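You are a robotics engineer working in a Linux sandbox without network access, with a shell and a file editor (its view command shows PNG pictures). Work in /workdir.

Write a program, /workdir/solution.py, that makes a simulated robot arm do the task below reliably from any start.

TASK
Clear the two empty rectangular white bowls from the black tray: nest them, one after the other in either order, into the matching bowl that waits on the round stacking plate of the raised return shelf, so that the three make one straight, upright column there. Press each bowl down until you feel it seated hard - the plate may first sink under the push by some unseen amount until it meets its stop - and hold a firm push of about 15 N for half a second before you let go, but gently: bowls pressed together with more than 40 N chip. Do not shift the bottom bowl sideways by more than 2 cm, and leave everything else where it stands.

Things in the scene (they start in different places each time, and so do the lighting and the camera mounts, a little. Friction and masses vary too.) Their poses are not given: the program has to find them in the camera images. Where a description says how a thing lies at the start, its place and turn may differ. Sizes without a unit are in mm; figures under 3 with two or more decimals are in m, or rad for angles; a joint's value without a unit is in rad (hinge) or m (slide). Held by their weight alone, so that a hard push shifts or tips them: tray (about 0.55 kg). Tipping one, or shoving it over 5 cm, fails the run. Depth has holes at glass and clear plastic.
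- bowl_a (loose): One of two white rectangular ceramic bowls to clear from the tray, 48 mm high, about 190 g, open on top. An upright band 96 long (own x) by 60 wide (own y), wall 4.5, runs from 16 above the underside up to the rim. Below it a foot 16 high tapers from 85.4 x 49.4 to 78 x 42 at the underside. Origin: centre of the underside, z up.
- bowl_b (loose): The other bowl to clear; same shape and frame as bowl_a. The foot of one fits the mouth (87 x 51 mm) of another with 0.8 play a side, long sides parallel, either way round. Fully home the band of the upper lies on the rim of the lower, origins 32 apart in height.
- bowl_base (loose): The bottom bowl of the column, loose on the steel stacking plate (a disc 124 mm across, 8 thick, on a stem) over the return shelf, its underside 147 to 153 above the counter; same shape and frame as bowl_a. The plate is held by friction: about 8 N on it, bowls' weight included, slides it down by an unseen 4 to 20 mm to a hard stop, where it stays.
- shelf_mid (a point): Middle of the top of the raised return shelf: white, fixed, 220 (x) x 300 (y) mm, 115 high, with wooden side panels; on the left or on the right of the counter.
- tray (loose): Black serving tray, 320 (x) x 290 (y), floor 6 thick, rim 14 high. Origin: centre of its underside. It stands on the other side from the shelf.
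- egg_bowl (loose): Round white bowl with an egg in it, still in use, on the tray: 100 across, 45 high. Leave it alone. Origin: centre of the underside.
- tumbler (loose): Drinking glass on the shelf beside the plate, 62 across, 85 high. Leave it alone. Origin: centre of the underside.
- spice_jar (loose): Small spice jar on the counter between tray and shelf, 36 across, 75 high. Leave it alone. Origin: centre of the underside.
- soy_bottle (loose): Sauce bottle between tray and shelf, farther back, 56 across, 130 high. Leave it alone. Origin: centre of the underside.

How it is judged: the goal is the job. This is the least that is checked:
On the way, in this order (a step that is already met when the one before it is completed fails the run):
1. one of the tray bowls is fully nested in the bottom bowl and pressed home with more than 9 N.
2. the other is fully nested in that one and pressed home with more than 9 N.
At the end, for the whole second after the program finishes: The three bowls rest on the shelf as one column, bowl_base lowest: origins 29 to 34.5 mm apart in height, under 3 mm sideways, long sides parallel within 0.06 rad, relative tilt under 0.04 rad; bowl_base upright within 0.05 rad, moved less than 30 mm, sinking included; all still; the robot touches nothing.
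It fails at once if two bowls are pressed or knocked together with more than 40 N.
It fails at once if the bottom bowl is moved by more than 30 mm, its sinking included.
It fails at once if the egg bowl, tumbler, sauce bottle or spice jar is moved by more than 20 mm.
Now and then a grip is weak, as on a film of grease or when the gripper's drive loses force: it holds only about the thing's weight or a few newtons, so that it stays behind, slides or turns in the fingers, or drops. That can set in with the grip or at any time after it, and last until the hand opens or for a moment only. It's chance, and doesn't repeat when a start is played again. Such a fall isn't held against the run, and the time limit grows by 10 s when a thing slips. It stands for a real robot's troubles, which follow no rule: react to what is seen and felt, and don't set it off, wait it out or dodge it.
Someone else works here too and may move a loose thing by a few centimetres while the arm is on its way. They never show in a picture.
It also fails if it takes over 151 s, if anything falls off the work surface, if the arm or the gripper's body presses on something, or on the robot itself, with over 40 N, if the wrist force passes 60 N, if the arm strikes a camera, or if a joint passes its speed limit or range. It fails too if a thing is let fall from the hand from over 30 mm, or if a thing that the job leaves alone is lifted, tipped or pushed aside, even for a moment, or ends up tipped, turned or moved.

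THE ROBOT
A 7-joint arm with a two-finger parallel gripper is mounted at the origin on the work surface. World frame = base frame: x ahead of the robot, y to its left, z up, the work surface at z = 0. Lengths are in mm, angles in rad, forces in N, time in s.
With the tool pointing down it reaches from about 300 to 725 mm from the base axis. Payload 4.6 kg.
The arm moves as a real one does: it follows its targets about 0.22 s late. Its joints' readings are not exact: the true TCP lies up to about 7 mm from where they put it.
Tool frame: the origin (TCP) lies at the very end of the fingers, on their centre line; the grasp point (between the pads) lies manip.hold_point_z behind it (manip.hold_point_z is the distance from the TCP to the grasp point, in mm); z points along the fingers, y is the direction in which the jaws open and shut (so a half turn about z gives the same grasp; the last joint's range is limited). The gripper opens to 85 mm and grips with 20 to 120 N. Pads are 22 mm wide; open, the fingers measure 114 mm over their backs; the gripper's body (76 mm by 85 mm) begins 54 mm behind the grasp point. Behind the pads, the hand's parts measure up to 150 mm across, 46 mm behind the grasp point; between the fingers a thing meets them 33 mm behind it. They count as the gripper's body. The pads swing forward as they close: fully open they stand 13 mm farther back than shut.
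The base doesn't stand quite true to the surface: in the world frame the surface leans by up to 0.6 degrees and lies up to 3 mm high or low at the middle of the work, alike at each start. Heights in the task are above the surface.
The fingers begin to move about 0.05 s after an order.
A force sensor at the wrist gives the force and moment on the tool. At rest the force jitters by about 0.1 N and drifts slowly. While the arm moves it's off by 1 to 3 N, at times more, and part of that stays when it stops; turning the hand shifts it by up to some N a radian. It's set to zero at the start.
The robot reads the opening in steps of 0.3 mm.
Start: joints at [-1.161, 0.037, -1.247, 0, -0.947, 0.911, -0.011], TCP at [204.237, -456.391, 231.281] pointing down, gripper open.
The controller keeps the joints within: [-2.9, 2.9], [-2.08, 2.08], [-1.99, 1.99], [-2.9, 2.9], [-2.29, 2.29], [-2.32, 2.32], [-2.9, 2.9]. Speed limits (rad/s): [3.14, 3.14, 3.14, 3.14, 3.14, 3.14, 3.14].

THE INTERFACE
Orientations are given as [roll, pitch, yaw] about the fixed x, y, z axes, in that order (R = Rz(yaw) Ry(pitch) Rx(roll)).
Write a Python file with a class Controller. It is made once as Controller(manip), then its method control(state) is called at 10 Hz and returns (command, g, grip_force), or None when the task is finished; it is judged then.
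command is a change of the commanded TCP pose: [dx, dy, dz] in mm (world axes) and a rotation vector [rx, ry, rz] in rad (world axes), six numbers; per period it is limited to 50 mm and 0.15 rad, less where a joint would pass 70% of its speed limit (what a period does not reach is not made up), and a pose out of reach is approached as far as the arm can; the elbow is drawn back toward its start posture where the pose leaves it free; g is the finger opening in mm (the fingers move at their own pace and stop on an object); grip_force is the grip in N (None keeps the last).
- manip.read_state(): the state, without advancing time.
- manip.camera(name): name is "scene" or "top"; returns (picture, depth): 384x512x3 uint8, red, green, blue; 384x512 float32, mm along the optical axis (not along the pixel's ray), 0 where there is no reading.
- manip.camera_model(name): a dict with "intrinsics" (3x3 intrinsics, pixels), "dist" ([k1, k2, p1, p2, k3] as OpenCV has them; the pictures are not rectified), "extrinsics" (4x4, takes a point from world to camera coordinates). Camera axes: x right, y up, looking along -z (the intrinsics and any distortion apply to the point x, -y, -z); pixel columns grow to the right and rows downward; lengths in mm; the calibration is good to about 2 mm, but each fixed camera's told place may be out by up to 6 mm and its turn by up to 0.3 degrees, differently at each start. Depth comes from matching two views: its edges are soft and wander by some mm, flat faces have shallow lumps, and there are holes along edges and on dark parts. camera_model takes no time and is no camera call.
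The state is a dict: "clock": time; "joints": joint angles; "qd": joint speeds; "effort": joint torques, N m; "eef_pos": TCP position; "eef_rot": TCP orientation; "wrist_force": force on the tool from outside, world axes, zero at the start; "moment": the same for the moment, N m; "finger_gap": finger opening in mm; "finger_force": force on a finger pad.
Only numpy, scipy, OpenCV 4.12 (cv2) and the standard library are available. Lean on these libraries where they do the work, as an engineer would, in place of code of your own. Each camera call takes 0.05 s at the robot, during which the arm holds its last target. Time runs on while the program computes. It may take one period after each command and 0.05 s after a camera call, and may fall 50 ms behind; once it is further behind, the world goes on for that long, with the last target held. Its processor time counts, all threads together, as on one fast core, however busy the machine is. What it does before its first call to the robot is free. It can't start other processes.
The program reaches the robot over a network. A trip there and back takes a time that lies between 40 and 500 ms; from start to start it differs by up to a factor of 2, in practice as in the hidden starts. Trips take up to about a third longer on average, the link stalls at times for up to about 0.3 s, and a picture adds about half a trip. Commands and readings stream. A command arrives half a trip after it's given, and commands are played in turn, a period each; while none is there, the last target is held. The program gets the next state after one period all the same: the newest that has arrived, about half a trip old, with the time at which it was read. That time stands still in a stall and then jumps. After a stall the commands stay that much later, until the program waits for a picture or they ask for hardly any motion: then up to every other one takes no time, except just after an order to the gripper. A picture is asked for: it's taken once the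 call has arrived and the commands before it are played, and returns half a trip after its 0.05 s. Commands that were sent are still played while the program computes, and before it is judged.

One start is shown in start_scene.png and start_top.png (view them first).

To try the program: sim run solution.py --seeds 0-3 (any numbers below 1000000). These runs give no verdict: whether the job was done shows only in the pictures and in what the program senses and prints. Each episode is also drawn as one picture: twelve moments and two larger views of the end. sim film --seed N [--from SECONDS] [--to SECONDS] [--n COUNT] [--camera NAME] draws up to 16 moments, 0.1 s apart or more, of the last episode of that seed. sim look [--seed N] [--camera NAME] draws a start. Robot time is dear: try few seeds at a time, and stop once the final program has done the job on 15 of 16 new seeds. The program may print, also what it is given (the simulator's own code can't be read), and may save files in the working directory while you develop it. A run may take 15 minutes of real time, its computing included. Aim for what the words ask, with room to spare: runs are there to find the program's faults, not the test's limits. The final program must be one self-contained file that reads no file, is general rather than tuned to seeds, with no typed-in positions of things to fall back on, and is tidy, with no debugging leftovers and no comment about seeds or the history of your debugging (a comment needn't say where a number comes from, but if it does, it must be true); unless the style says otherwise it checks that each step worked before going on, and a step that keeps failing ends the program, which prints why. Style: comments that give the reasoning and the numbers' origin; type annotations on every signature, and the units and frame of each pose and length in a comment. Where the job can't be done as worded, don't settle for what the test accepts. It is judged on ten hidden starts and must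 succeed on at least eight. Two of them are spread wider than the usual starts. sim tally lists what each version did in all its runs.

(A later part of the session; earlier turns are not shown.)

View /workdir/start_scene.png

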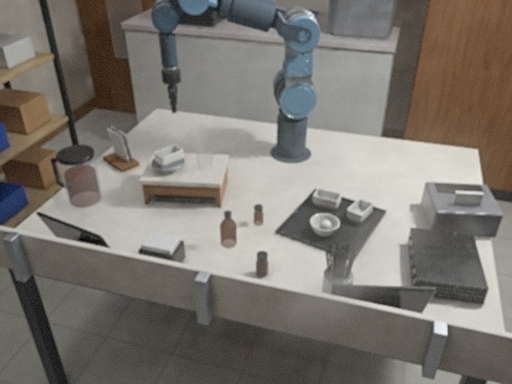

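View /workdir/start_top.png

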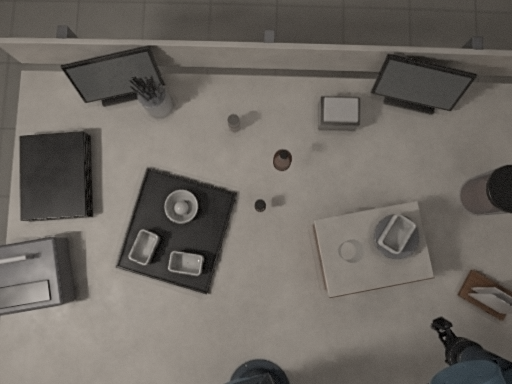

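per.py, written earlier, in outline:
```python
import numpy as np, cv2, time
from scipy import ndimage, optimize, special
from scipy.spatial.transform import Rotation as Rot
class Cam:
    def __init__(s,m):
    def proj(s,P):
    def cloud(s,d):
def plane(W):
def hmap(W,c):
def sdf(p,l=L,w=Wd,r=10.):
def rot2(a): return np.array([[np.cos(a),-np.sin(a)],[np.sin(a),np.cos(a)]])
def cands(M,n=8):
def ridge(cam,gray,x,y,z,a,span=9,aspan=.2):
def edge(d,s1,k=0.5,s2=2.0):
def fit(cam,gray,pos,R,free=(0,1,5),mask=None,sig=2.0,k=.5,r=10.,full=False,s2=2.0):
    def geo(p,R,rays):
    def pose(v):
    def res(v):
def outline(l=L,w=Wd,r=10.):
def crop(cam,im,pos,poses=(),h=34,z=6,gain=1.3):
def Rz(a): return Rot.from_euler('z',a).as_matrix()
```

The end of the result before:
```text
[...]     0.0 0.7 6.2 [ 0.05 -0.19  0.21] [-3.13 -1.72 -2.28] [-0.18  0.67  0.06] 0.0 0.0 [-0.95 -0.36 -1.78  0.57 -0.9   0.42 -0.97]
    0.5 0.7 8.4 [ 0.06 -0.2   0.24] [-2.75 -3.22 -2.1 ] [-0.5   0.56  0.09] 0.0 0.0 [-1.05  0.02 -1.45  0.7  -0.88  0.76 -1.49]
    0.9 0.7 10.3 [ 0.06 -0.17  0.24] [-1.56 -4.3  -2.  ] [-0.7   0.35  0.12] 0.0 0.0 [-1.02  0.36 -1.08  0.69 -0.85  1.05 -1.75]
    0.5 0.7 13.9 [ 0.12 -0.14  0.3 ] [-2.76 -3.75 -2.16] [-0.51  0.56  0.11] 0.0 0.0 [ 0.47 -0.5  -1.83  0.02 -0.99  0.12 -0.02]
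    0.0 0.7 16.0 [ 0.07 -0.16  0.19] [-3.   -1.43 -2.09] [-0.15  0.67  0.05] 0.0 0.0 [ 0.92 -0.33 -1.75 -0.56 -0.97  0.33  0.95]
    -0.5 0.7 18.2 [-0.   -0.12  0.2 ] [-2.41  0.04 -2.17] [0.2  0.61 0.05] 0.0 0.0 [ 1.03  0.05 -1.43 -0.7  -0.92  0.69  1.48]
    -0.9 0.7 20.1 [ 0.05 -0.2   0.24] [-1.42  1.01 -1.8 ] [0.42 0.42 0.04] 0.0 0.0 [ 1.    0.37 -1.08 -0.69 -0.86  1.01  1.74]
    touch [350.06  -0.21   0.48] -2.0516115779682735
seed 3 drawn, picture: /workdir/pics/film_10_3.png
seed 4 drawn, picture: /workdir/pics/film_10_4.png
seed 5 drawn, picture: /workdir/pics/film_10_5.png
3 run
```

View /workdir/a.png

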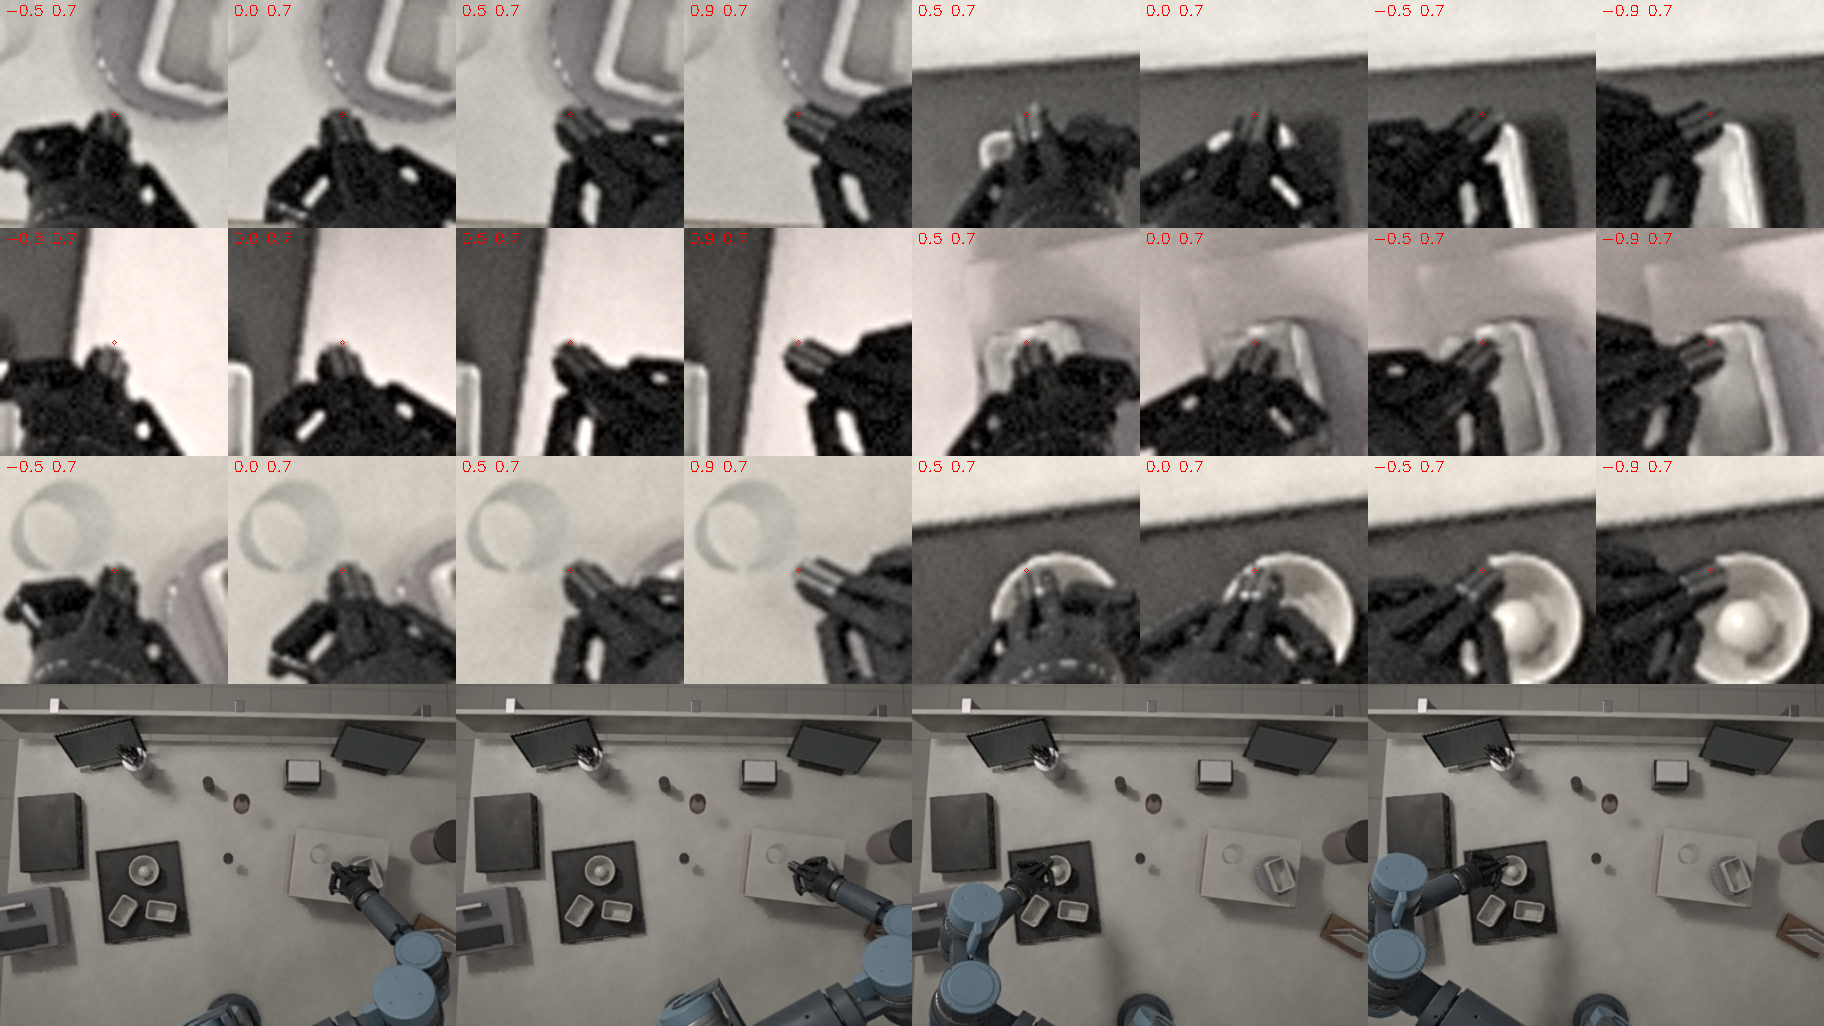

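```bash
cd /workdir; cat > tip.py <<'E'
from per import *
import itertools
def tipfit(cam,gray,p,R,w0=7.,w1=9.5,ln=16,show=None):
    box=np.array([[sx*11,sy*w,z] for sx in(-1,1) for sy in(-1,1) for w,z in((w0,0),(w1,-36))])
    uv=cam.proj(p+box@R.T); hull=cv2.convexHull(uv.astype(np.float32))[:,0].astype(float)
    e=np.roll(hull,-1,0)-hull; n=np.c_[e[:,1],-e[:,0]]/np.linalg.norm(e,axis=1)[:,None]
    c=cam.proj(p); ax=c-cam.proj(p-R[:,2]*ln)
    g=np.stack(np.meshgrid(*[np.arange(-12,12.1,.5)]*2),-1).reshape(-1,2)+c
    d=((g[:,None]-hull)*n).sum(-1).max(1)
    k=(d<2.6)&((g-c)@ax>-ax@ax)
    g=g[k]; m=edge(d[k],.8); m=(m-m.mean())/np.linalg.norm(m-m.mean())
    G=gray.astype(np.float32)
    def sc(sh):
        v=cv2.remap(G,(g+np.reshape(sh,(-1,1,2))).astype(np.float32),None,cv2.INTER_CUBIC)
        v=v-v.mean(1,keepdims=True); return -(v@m),np.linalg.norm(v,axis=1)
    sh=np.stack(np.meshgrid(*[np.arange(-9,9.1,.5)]*2),-1).reshape(-1,2)
    a,b=sc(sh); s0=sh[np.argmax(a*a*a/b/b)]
    sh=s0+np.stack(np.meshgrid(*[np.arange(-1,1.01,.1)]*2),-1).reshape(-1,2)
    a,b=sc(sh); i=np.argmax(a/b); 
    return c+sh[i],(a/b)[i],a[i]
def backproj(cam,uv,z):
    r=np.array([ndimage.map_coordinates(cam.rays[...,i],[[uv[1]],[uv[0]]],order=1)[0] for i in range(3)])
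    return cam.c+r*(z-cam.c[2])/r[2]
if __name__=='__main__':
  import glob,pickle
  np.set_printoptions(precision=1,suppress=True,linewidth=200)
  for f in sorted(glob.glob('data/e_*'))[1:]:
    d=pickle.load(open(f,'rb')); cam=Cam(d['top']); c=plane(cam.cloud(d['pics'][0][1][1])); print(f,c*[1e3,1e3,1],c@[350,0,1])
    for nm,(im,dp),_,st in d['pics'][1:]:
        if st['finger_gap']>1: continue
        p=st['eef_pos']; R=Rot.from_euler('xyz',st['eef_rot']).as_matrix()
        uv,q,a=tipfit(cam,im.mean(2),p,R); o=backproj(cam,uv,p[2])-p
        W=cam.cloud(dp).reshape(-1,3); W=W[np.isfinite(W[:,2])]; T=(W-p-o)@R
        prof=[]
        for z in range(-100,-320,-25):
            k=(abs(T[:,2]-z)<12)&(abs(T[:,1])<22)&(abs(T[:,0])<70); prof.append(np.median(np.hypot(T[k,0],T[k,1])))
        print(nm,o,round(q,3),round(a),np.array(prof),round(c@[*p[:2],1],1))
E
python3 tip.py
```

```text
data/e_1799215818544.pkl [-2.9  3.4 -3.8] -4.78497476420525
s_shut.95 [-10.   17.9   0. ] 0.66 711 [19.1 35.9 32.5 25.6 29.9 31.1 30.3 31.7 27.1] -5.9
s_shut.6 [-8.2 15.3  0. ] 0.795 823 [28.2 35.8 38.1 32.  31.8 30.2 30.7 32.2 26.8] -5.9
data/e_1799215891408.pkl [ 1.  -3.3  3. ] 3.2982077711451945
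s_shut.95 [ 1.8 -3.  -0. ] 0.761 767 [23.3 36.6 40.8 32.6 34.7 35.9 35.6 36.9 34.6] 2.6
s_shut.6 [ 2.1 -2.   0. ] 0.7 676 [28.7 34.6 38.5 35.3 35.5 35.9 33.1 32.7 36.5] 2.6
data/e_1799216503232.pkl [-3.1 -1.6 -1. ] -2.0516115779682735
-0.5 0.7 [-5.   6.6  0. ] 0.788 648 [25.  33.1 35.2 28.9 33.7 34.5 32.5 32.3 28.2] -2.1
0.0 0.7 [-5.5  6.3 -0. ] 0.853 752 [19.4 27.9 32.8 29.6 30.6 31.  29.8 30.3 22.8] -2.1
0.5 0.7 [-6.3  4.3  0. ] 0.773 676 [19.4 30.2 36.4 28.4 29.1 30.9 32.9 30.3 25.4] -2.1
0.9 0.7 [-6.8  3.6  0. ] 0.747 629 [16.7 32.7 38.4 26.4 28.2 28.9 28.6 28.5 22.2] -2.1
0.5 0.7 [-25.1  -2.5   0. ] 0.669 364 [35.7 43.3 43.9 42.8 45.9 45.3 45.9 46.6 44.7] -3.0
0.0 0.7 [-24.9   9.   -0. ] 0.543 408 [47.6 55.2 49.5 45.6 53.6 54.6 56.9  nan  nan] -3.0
-0.5 0.7 [-10.6  -2.3   0. ] 0.544 485 [22.3 37.2 39.8 32.9 35.4 35.1 29.  40.8 36.8] -3.0
-0.9 0.7 [-11.    1.9   0. ] 0.608 544 [23.4 40.6 41.1 28.5 32.1 32.8 34.7 34.2 35.7] -3.0
data/e_1799216517091.pkl [-4.5 -3.5  2.3] 0.7283168539014158
-0.5 0.7 [-9.2  7.5 -0. ] 0.813 874 [23.6 31.5 34.5 32.4 34.6 35.1 33.5 33.2 31.3] 1.0
0.0 0.7 [-9.   7.2  0. ] 0.871 986 [21.7 37.2 39.8 29.9 29.7 32.1 31.4 32.2 24.3] 1.0
0.5 0.7 [-9.2  4.2 -0. ] 0.884 1107 [22.9 35.  37.5 30.  29.8 31.9 34.  33.9 27.7] 1.0
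0.9 0.7 [-9.7  3.2  0. ] 0.82 914 [22.5 34.7 37.  30.8 27.5 30.9 29.6 31.  27.9] 1.0
0.5 0.7 [-7.1 -5.7 -0. ] 0.788 647 [25.7 33.8 35.7 29.3 32.7 33.5 34.6 35.3 33.5] -1.0
0.0 0.7 [-7.3 -6.4  0. ] 0.771 507 [21.  33.2 38.3 34.3 42.4 54.8 49.1 66.1 63.5] -1.0
-0.5 0.7 [-7.9 -4.9  0. ] 0.803 633 [19.9 32.2 35.1 28.3 29.5 28.2 27.9 31.2  nan] -1.0
-0.9 0.7 [-7.6 -3.4  0. ] 0.734 603 [20.3 32.6 38.  26.7 29.2 30.7 28.8 26.9 29. ] -1.0
data/e_1799216524689.pkl [-2.6 -5.5  3.9] 3.032262228231604
-0.5 0.7 [-2.8  0.2  0. ] 0.815 709 [26.  33.9 37.6 33.6 34.8 36.8 38.9 37.7 32.1] 4.1
0.0 0.7 [-2.3  1.3  0. ] 0.85 652 [19.3 30.3 36.7 33.3 33.1 33.8 33.6 35.3 29. ] 4.1
0.5 0.7 [-2.5 -0.8 -0. ] 0.834 655 [17.5 29.3 38.9 36.  34.  34.8 33.8 35.1 30.7] 4.1
0.9 0.7 [-8.1 -2.6 -0. ] 0.75 522 [21.8 36.  42.8 35.3 34.3 38.2 34.7 34.2 30.1] 4.1
0.5 0.7 [-25.1  -5.7   0. ] 0.705 382 [42.3 51.  48.3 41.7 47.8 50.6 51.5 49.8 47.3] 1.0
0.0 0.7 [ -5.1 -12.7  -0. ] 0.672 396 [25.8 37.3 41.1 32.3 36.3 49.7 55.  61.8 63.8] 1.0
-0.5 0.7 [-7.2 -8.5  0. ] 0.667 519 [22.1 36.2 40.7 33.7 34.9 33.  28.9 26.2  nan] 1.0
-0.9 0.7 [-9.6 -4.8  0. ] 0.662 391 [25.6 36.3 42.2 31.5 32.9 34.1 33.  32.9 30.6] 1.0
numpy/_core/fromnumeric.py:3860: RuntimeWarning: Mean of empty slice.
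  return _methods._mean(a, axis=axis, dtype=dtype,
numpy/_core/_methods.py:144: RuntimeWarning: invalid value encountered in scalar divide
  ret = ret.dtype.type(ret / rcount)
```

```bash
cd /workdir; cat > v5.py <<'E'
from tip import *
import glob,pickle
np.set_printoptions(precision=1,suppress=True,linewidth=200)
S=[]
for f,ix in zip(sorted(glob.glob('data/e_*'))[1:],([3,4],[3,4],[1,2,3,4],[1,2,3,4,5,6,7,8],[1,2,3,4])):
    d=pickle.load(open(f,'rb')); cam=Cam(d['top'])
    for i in ix:
        nm,(im,dp),_,st=d['pics'][i]; S.append((cam,im,st['eef_pos'],Rot.from_euler('xyz',st['eef_rot']).as_matrix()))
for w0,w1,ln in ((7,9.5,16),(9,12,16),(10,15,16),(12,14,16),(8,17,16),(10,15,10),(13,13,12)):
    r=[tipfit(c,im.mean(2),p,R,w0,w1,ln) for c,im,p,R in S]
    o=np.array([backproj(s[0],x[0],s[2][2])-s[2] for s,x in zip(S,r)])
    print(w0,w1,ln,round(np.mean([x[1] for x in r]),3)); print(o[:,:2].T)
T=[]
for c,im,p,R in S:
    uv,q,a=tipfit(c,im.mean(2),p,R,10,15,16); o=backproj(c,uv,p[2])
    # unwarp onto tool y-z plane
    y,z=np.meshgrid(np.arange(-40,40,.3),np.arange(20,-70,-.3))
    T.append(cv2.remap(np.clip(im[...,::-1]*1.6,0,255).astype(np.uint8),c.proj(o+y[...,None]*R[:,1]+z[...,None]*R[:,2]).astype(np.float32),None,cv2.INTER_CUBIC))
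    T[-1][67]=(0,0,255);T[-1][:,133]=(0,0,255)
    v=(c.c-p)@R; cv2.putText(T[-1],str(np.round(v/np.linalg.norm(v),2)),(3,14),0,.45,(255,0,0))
cv2.imwrite('a.png',np.vstack([np.hstack(T[i:i+5]) for i in range(0,20,5)]))
E
python3 v5.py
```

View /workdir/a.png

```text
7 9.5 16 0.79
[[-10.   -8.2   1.8   2.1  -5.   -5.5  -6.3  -6.8  -9.2  -9.   -9.2  -9.7  -7.1  -7.3  -7.9  -7.6  -2.8  -2.3  -2.5  -8.1]
 [ 17.9  15.3  -3.   -2.    6.6   6.3   4.3   3.6   7.5   7.2   4.2   3.2  -5.7  -6.4  -4.9  -3.4   0.2   1.3  -0.8  -2.6]]
9 12 16 0.861
[[-10.6  -9.    0.6   1.3  -6.2  -6.5  -5.8  -5.5 -10.2  -9.7  -9.7  -9.2  -7.9  -7.9  -8.7  -7.4  -4.1  -3.1  -2.7  -2.5]
 [ 14.3  14.3  -2.5  -2.    6.1   5.3   2.3   1.7   6.5   6.    2.9   1.9  -4.9  -5.2  -2.9  -1.1  -0.   -0.   -2.3  -2.3]]
10 15 16 0.88
[[-11.4 -10.1   0.    0.6  -6.7  -7.   -5.8  -5.6 -10.5 -10.2 -10.2  -9.4  -8.4  -8.6  -9.2  -7.7  -4.6  -3.3  -3.   -2.7]
 [ 14.6  13.8  -2.8  -2.5   6.4   5.1   1.5   1.    6.2   5.7   2.4   1.2  -5.2  -5.2  -2.2  -0.    0.2  -0.3  -2.8  -3.3]]
12 14 16 0.862
[[-13.2 -11.1  -1.2  -0.5  -8.3  -7.8  -5.8  -5.1 -11.5 -10.5 -10.4  -9.2  -9.7  -9.9  -9.4  -7.9  -5.6  -4.   -3.5  -2.9]
 [ 14.4  13.3  -2.3  -1.8   5.9   4.1   0.2  -0.6   5.5   4.7   0.9   0.1  -4.2  -3.7  -0.9   2.   -0.5  -1.3  -4.1  -5.1]]
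8 17 16 0.881
[[-10.1 -10.1   1.1   1.1  -6.2  -6.5  -5.8  -5.8 -10.2  -9.5 -10.   -9.7  -7.9  -7.9  -8.6  -7.6  -3.8  -2.8  -2.8  -3. ]
 [ 14.1  13.3  -2.8  -2.    6.4   6.4   3.3   2.5   6.    7.    3.7   2.7  -5.2  -6.2  -3.9  -2.1   0.2   1.   -1.3  -1.5]]
10 15 10 0.892
[[-11.1 -10.1  -0.2   0.8  -7.5  -8.3  -6.1  -5.6 -11.3 -10.7 -10.4  -9.4  -8.9 -10.2  -9.4  -7.9  -5.1  -4.1  -3.   -2.7]
 [ 14.3  13.8  -2.8  -2.3   6.7   5.2   1.5   1.    6.8   5.7   2.2   1.4  -5.5  -5.   -1.9  -0.1   0.7  -0.   -2.6  -3.3]]
13 13 12 0.857
[[-13.7 -11.4  -1.8  -1.   -8.8  -8.8  -5.8  -4.8 -12.2 -11.5 -10.4  -8.9  -9.9 -10.2  -9.2  -7.4  -6.3  -4.8  -3.5  -3.2]
 [ 14.2  12.6  -2.1  -1.3   5.2   3.1  -0.5  -1.1   4.8   4.    0.4  -0.6  -3.5  -3.5  -0.1   2.5  -0.8  -2.1  -4.6  -6.4]]
```

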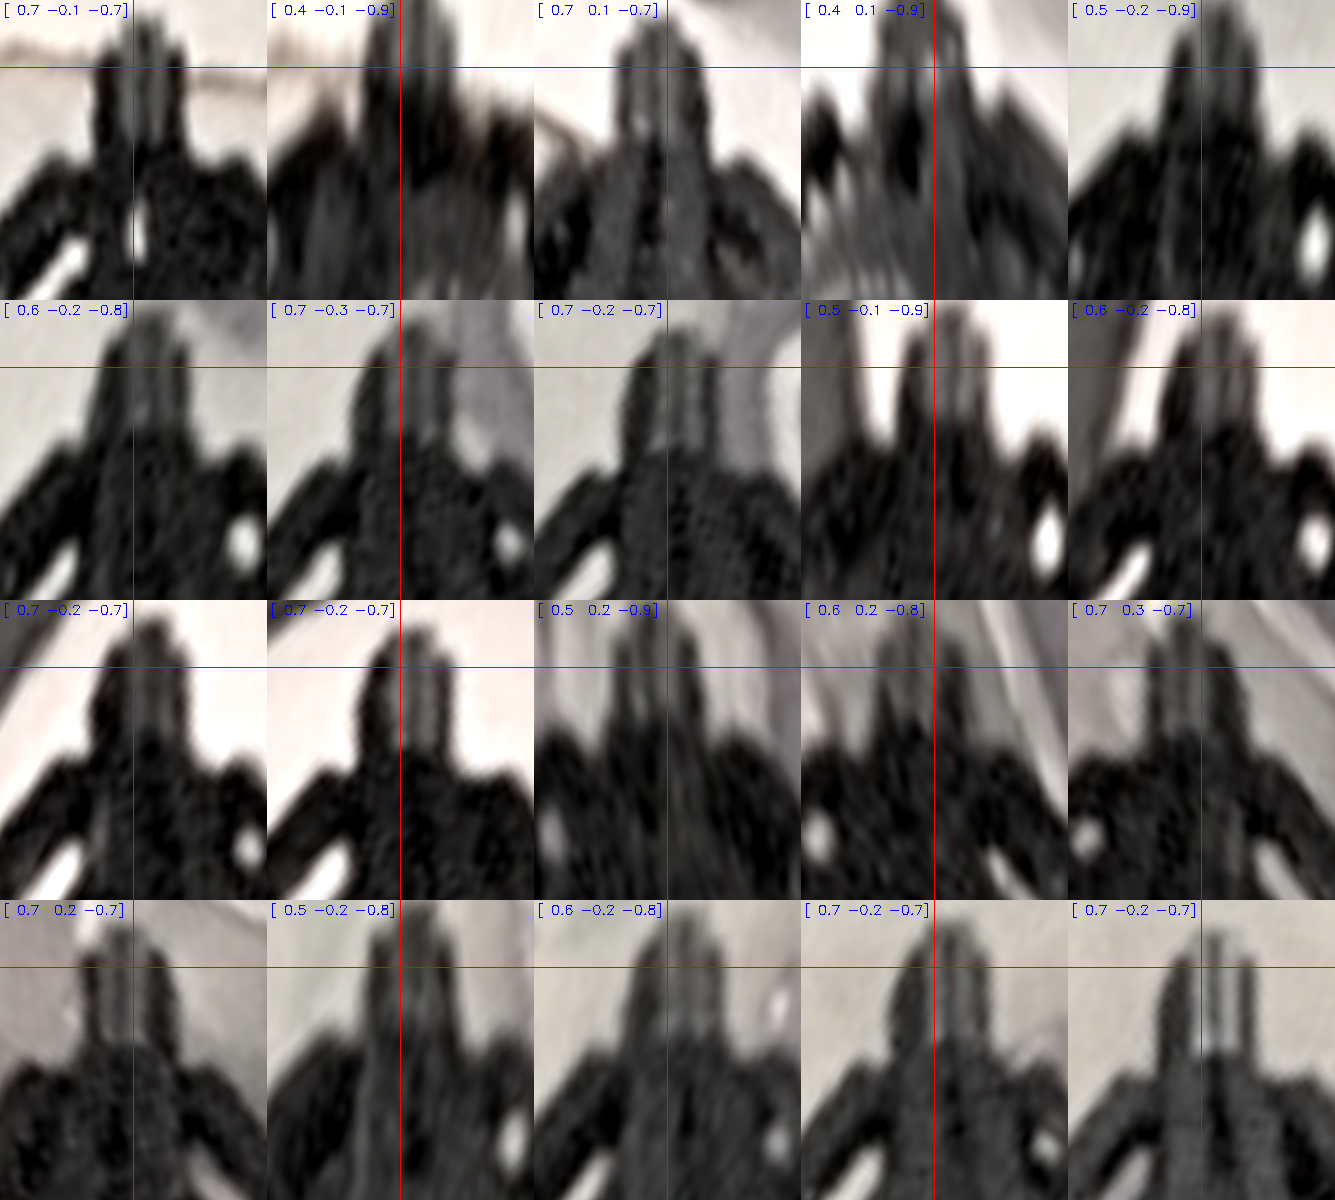

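```bash
cd /workdir; cat > v6.py <<'E'
from tip import *
import glob,pickle
np.set_printoptions(precision=1,suppress=True,linewidth=200)
S=[]
for f,ix in zip(sorted(glob.glob('data/e_*'))[1:],([3,4],[3,4],[1,2,3,4],[1,2,3,4,5,6,7,8],[1,2,3,4])):
    d=pickle.load(open(f,'rb')); cam=Cam(d['top'])
    for i in ix:
        nm,(im,dp),_,st=d['pics'][i]; S.append((cam,im,st['eef_pos'],Rot.from_euler('xyz',st['eef_rot']).as_matrix()))
Z=5;HH=30;SR=10
def parts(q):
    wp,a,w0,t,w1,b,ys,zs,sl,nt=q
    pr=lambda x,yz:np.array([[sx*x,y,z] for sx in(-1,1) for y,z in yz])
    o=[pr(11,[(wp,0),(-wp,0),(wp,-60),(-wp,-60)]),pr(a,[(w0,-t),(-w0,-t),(w1,-36),(-w1,-36),(w1,-70),(-w1,-70)])]
    for s in(-1,1): o.append(pr(b,[(s*ys,-zs),(s*(ys+30),-zs-sl),(s*20,-75),(0,-70),(s*(ys-12),-zs-nt)]))
    return o
def match(s,q,draw=False):
    cam,im,p,R=s; c=cam.proj(p)
    g=cv2.getRectSubPix(im.mean(2).astype(np.float32),(2*HH,2*HH),tuple(c))
    G=cv2.resize(g,None,fx=Z,fy=Z,interpolation=cv2.INTER_CUBIC)
    bg=np.percentile(G,75); G=np.clip(G,.4*bg,.8*bg)
    n=2*(HH-SR)*Z; to=lambda P:np.rint(((cam.proj(P@R.T+p)-c)*Z+n/2-.5)*16).astype(np.int32)
    T=np.full((n,n),255,np.uint8)
    for P in parts(q): cv2.fillConvexPoly(T,cv2.convexHull(to(P)),0,cv2.LINE_AA,4)
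    M=np.zeros((n,n),np.uint8); cv2.fillConvexPoly(M,cv2.convexHull(to(np.array([[0,22,28],[0,-22,28],[0,40,-25],[0,-40,-25],[0,40,-42],[0,-40,-42.]]))),1,8,4)
    T=cv2.GaussianBlur(T.astype(np.float32),None,.45*Z)
    r=cv2.matchTemplate(G,T,cv2.TM_CCOEFF_NORMED,mask=M.astype(np.float32)); r[~np.isfinite(r)]=0
    _,sc,_,loc=cv2.minMaxLoc(r); uv=c+np.array(loc)/Z-SR
    if draw:
        V=cv2.cvtColor(cv2.resize(np.clip(g*1.5,0,255),None,fx=Z,fy=Z,interpolation=cv2.INTER_CUBIC).clip(0,255).astype(np.uint8),cv2.COLOR_GRAY2BGR)[loc[1]:loc[1]+n,loc[0]:loc[0]+n].copy()
        cv2.drawContours(V,cv2.findContours((T<128).astype(np.uint8),0,1)[0],-1,(0,0,255));cv2.drawContours(V,cv2.findContours(M,0,1)[0],-1,(0,255,0)); return V
    return sc,backproj(cam,uv,p[2])-p
q=np.array([6,11,10,5,14,13,23,40,16,8.])
f=lambda q:np.mean([match(s,q)[0] for s in S[::1]])
best=f(q)
for st in (2,1,1,.5):
    for i in range(len(q)):
        for sg in(1,-1):
            while True:
                q2=q.copy();q2[i]+=sg*st;v=f(q2)
                if v>best+1e-4: q,best=q2,v
                else: break
    print(q,best)
r=[match(s,q) for s in S]; print(np.array([x[0]*100 for x in r])); print(np.array([x[1][:2] for x in r]).T)
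T=[cv2.resize(match(s,q,True),None,fx=1.5,fy=1.5) for s in S]
cv2.imwrite('a.png',np.vstack([np.hstack(T[i:i+5]) for i in range(0,20,5)]))
# are depth lumps static?
for f in sorted(glob.glob('data/g_*')):
    d=pickle.load(open(f,'rb')); D=[cv2.blur(x[1],(9,9))[280:320,150:350] for x in d['top']]
    m=[cv2.medianBlur(x[1],5) for x in d['top']]; m=[cv2.blur(x,(7,7))[300:330,150:230] for x in m]
    print(np.std(m[0]-m[1])/1.41,np.std(m[0]-cv2.blur(m[0],(41,41))),np.mean(m[0]-m[1]))
E
time python3 v6.py
```

View /workdir/a.png

```text
[ 6. 11. 12.  7. 12. 13. 23. 40. 22.  4.] 0.9314704030752182
[ 5. 10. 12.  6. 12. 13. 24. 40. 24.  4.] 0.9366059750318527
[ 5. 10. 12.  6. 12. 13. 25. 40. 26.  4.] 0.9383671343326568
[ 5.  10.  12.   5.5 12.5 13.  25.5 40.  27.5  4. ] 0.939908629655838
[98.2 97.2 93.  94.6 97.7 97.4 93.7 92.8 79.6 76.  93.4 96.5 93.5 95.3 98.1 96.8 98.2 97.5 97.2 93.1]
[[-11.6 -10.6  -0.5   0.5  -8.5  -7.5  -5.6  -5.1 -12.8 -12.2 -10.7  -9.7  -9.7  -8.6  -8.2  -6.6  -5.6  -3.5  -2.5  -2.9]
 [ 13.3  13.3  -2.1  -1.5   5.9   4.4   1.2   0.2   5.3   3.2   0.7  -0.4  -4.   -3.9  -1.9  -0.3  -0.5  -1.   -3.6  -5.1]]
1.1750664 2.925347 -0.09662847
1.2953483 2.4626064 0.13134146
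1.076798 2.151416 -1.1639978
0.8121927 2.9019682 -0.091346845

real	1m16.522s
user	1m12.871s
sys	0m0.919s
```

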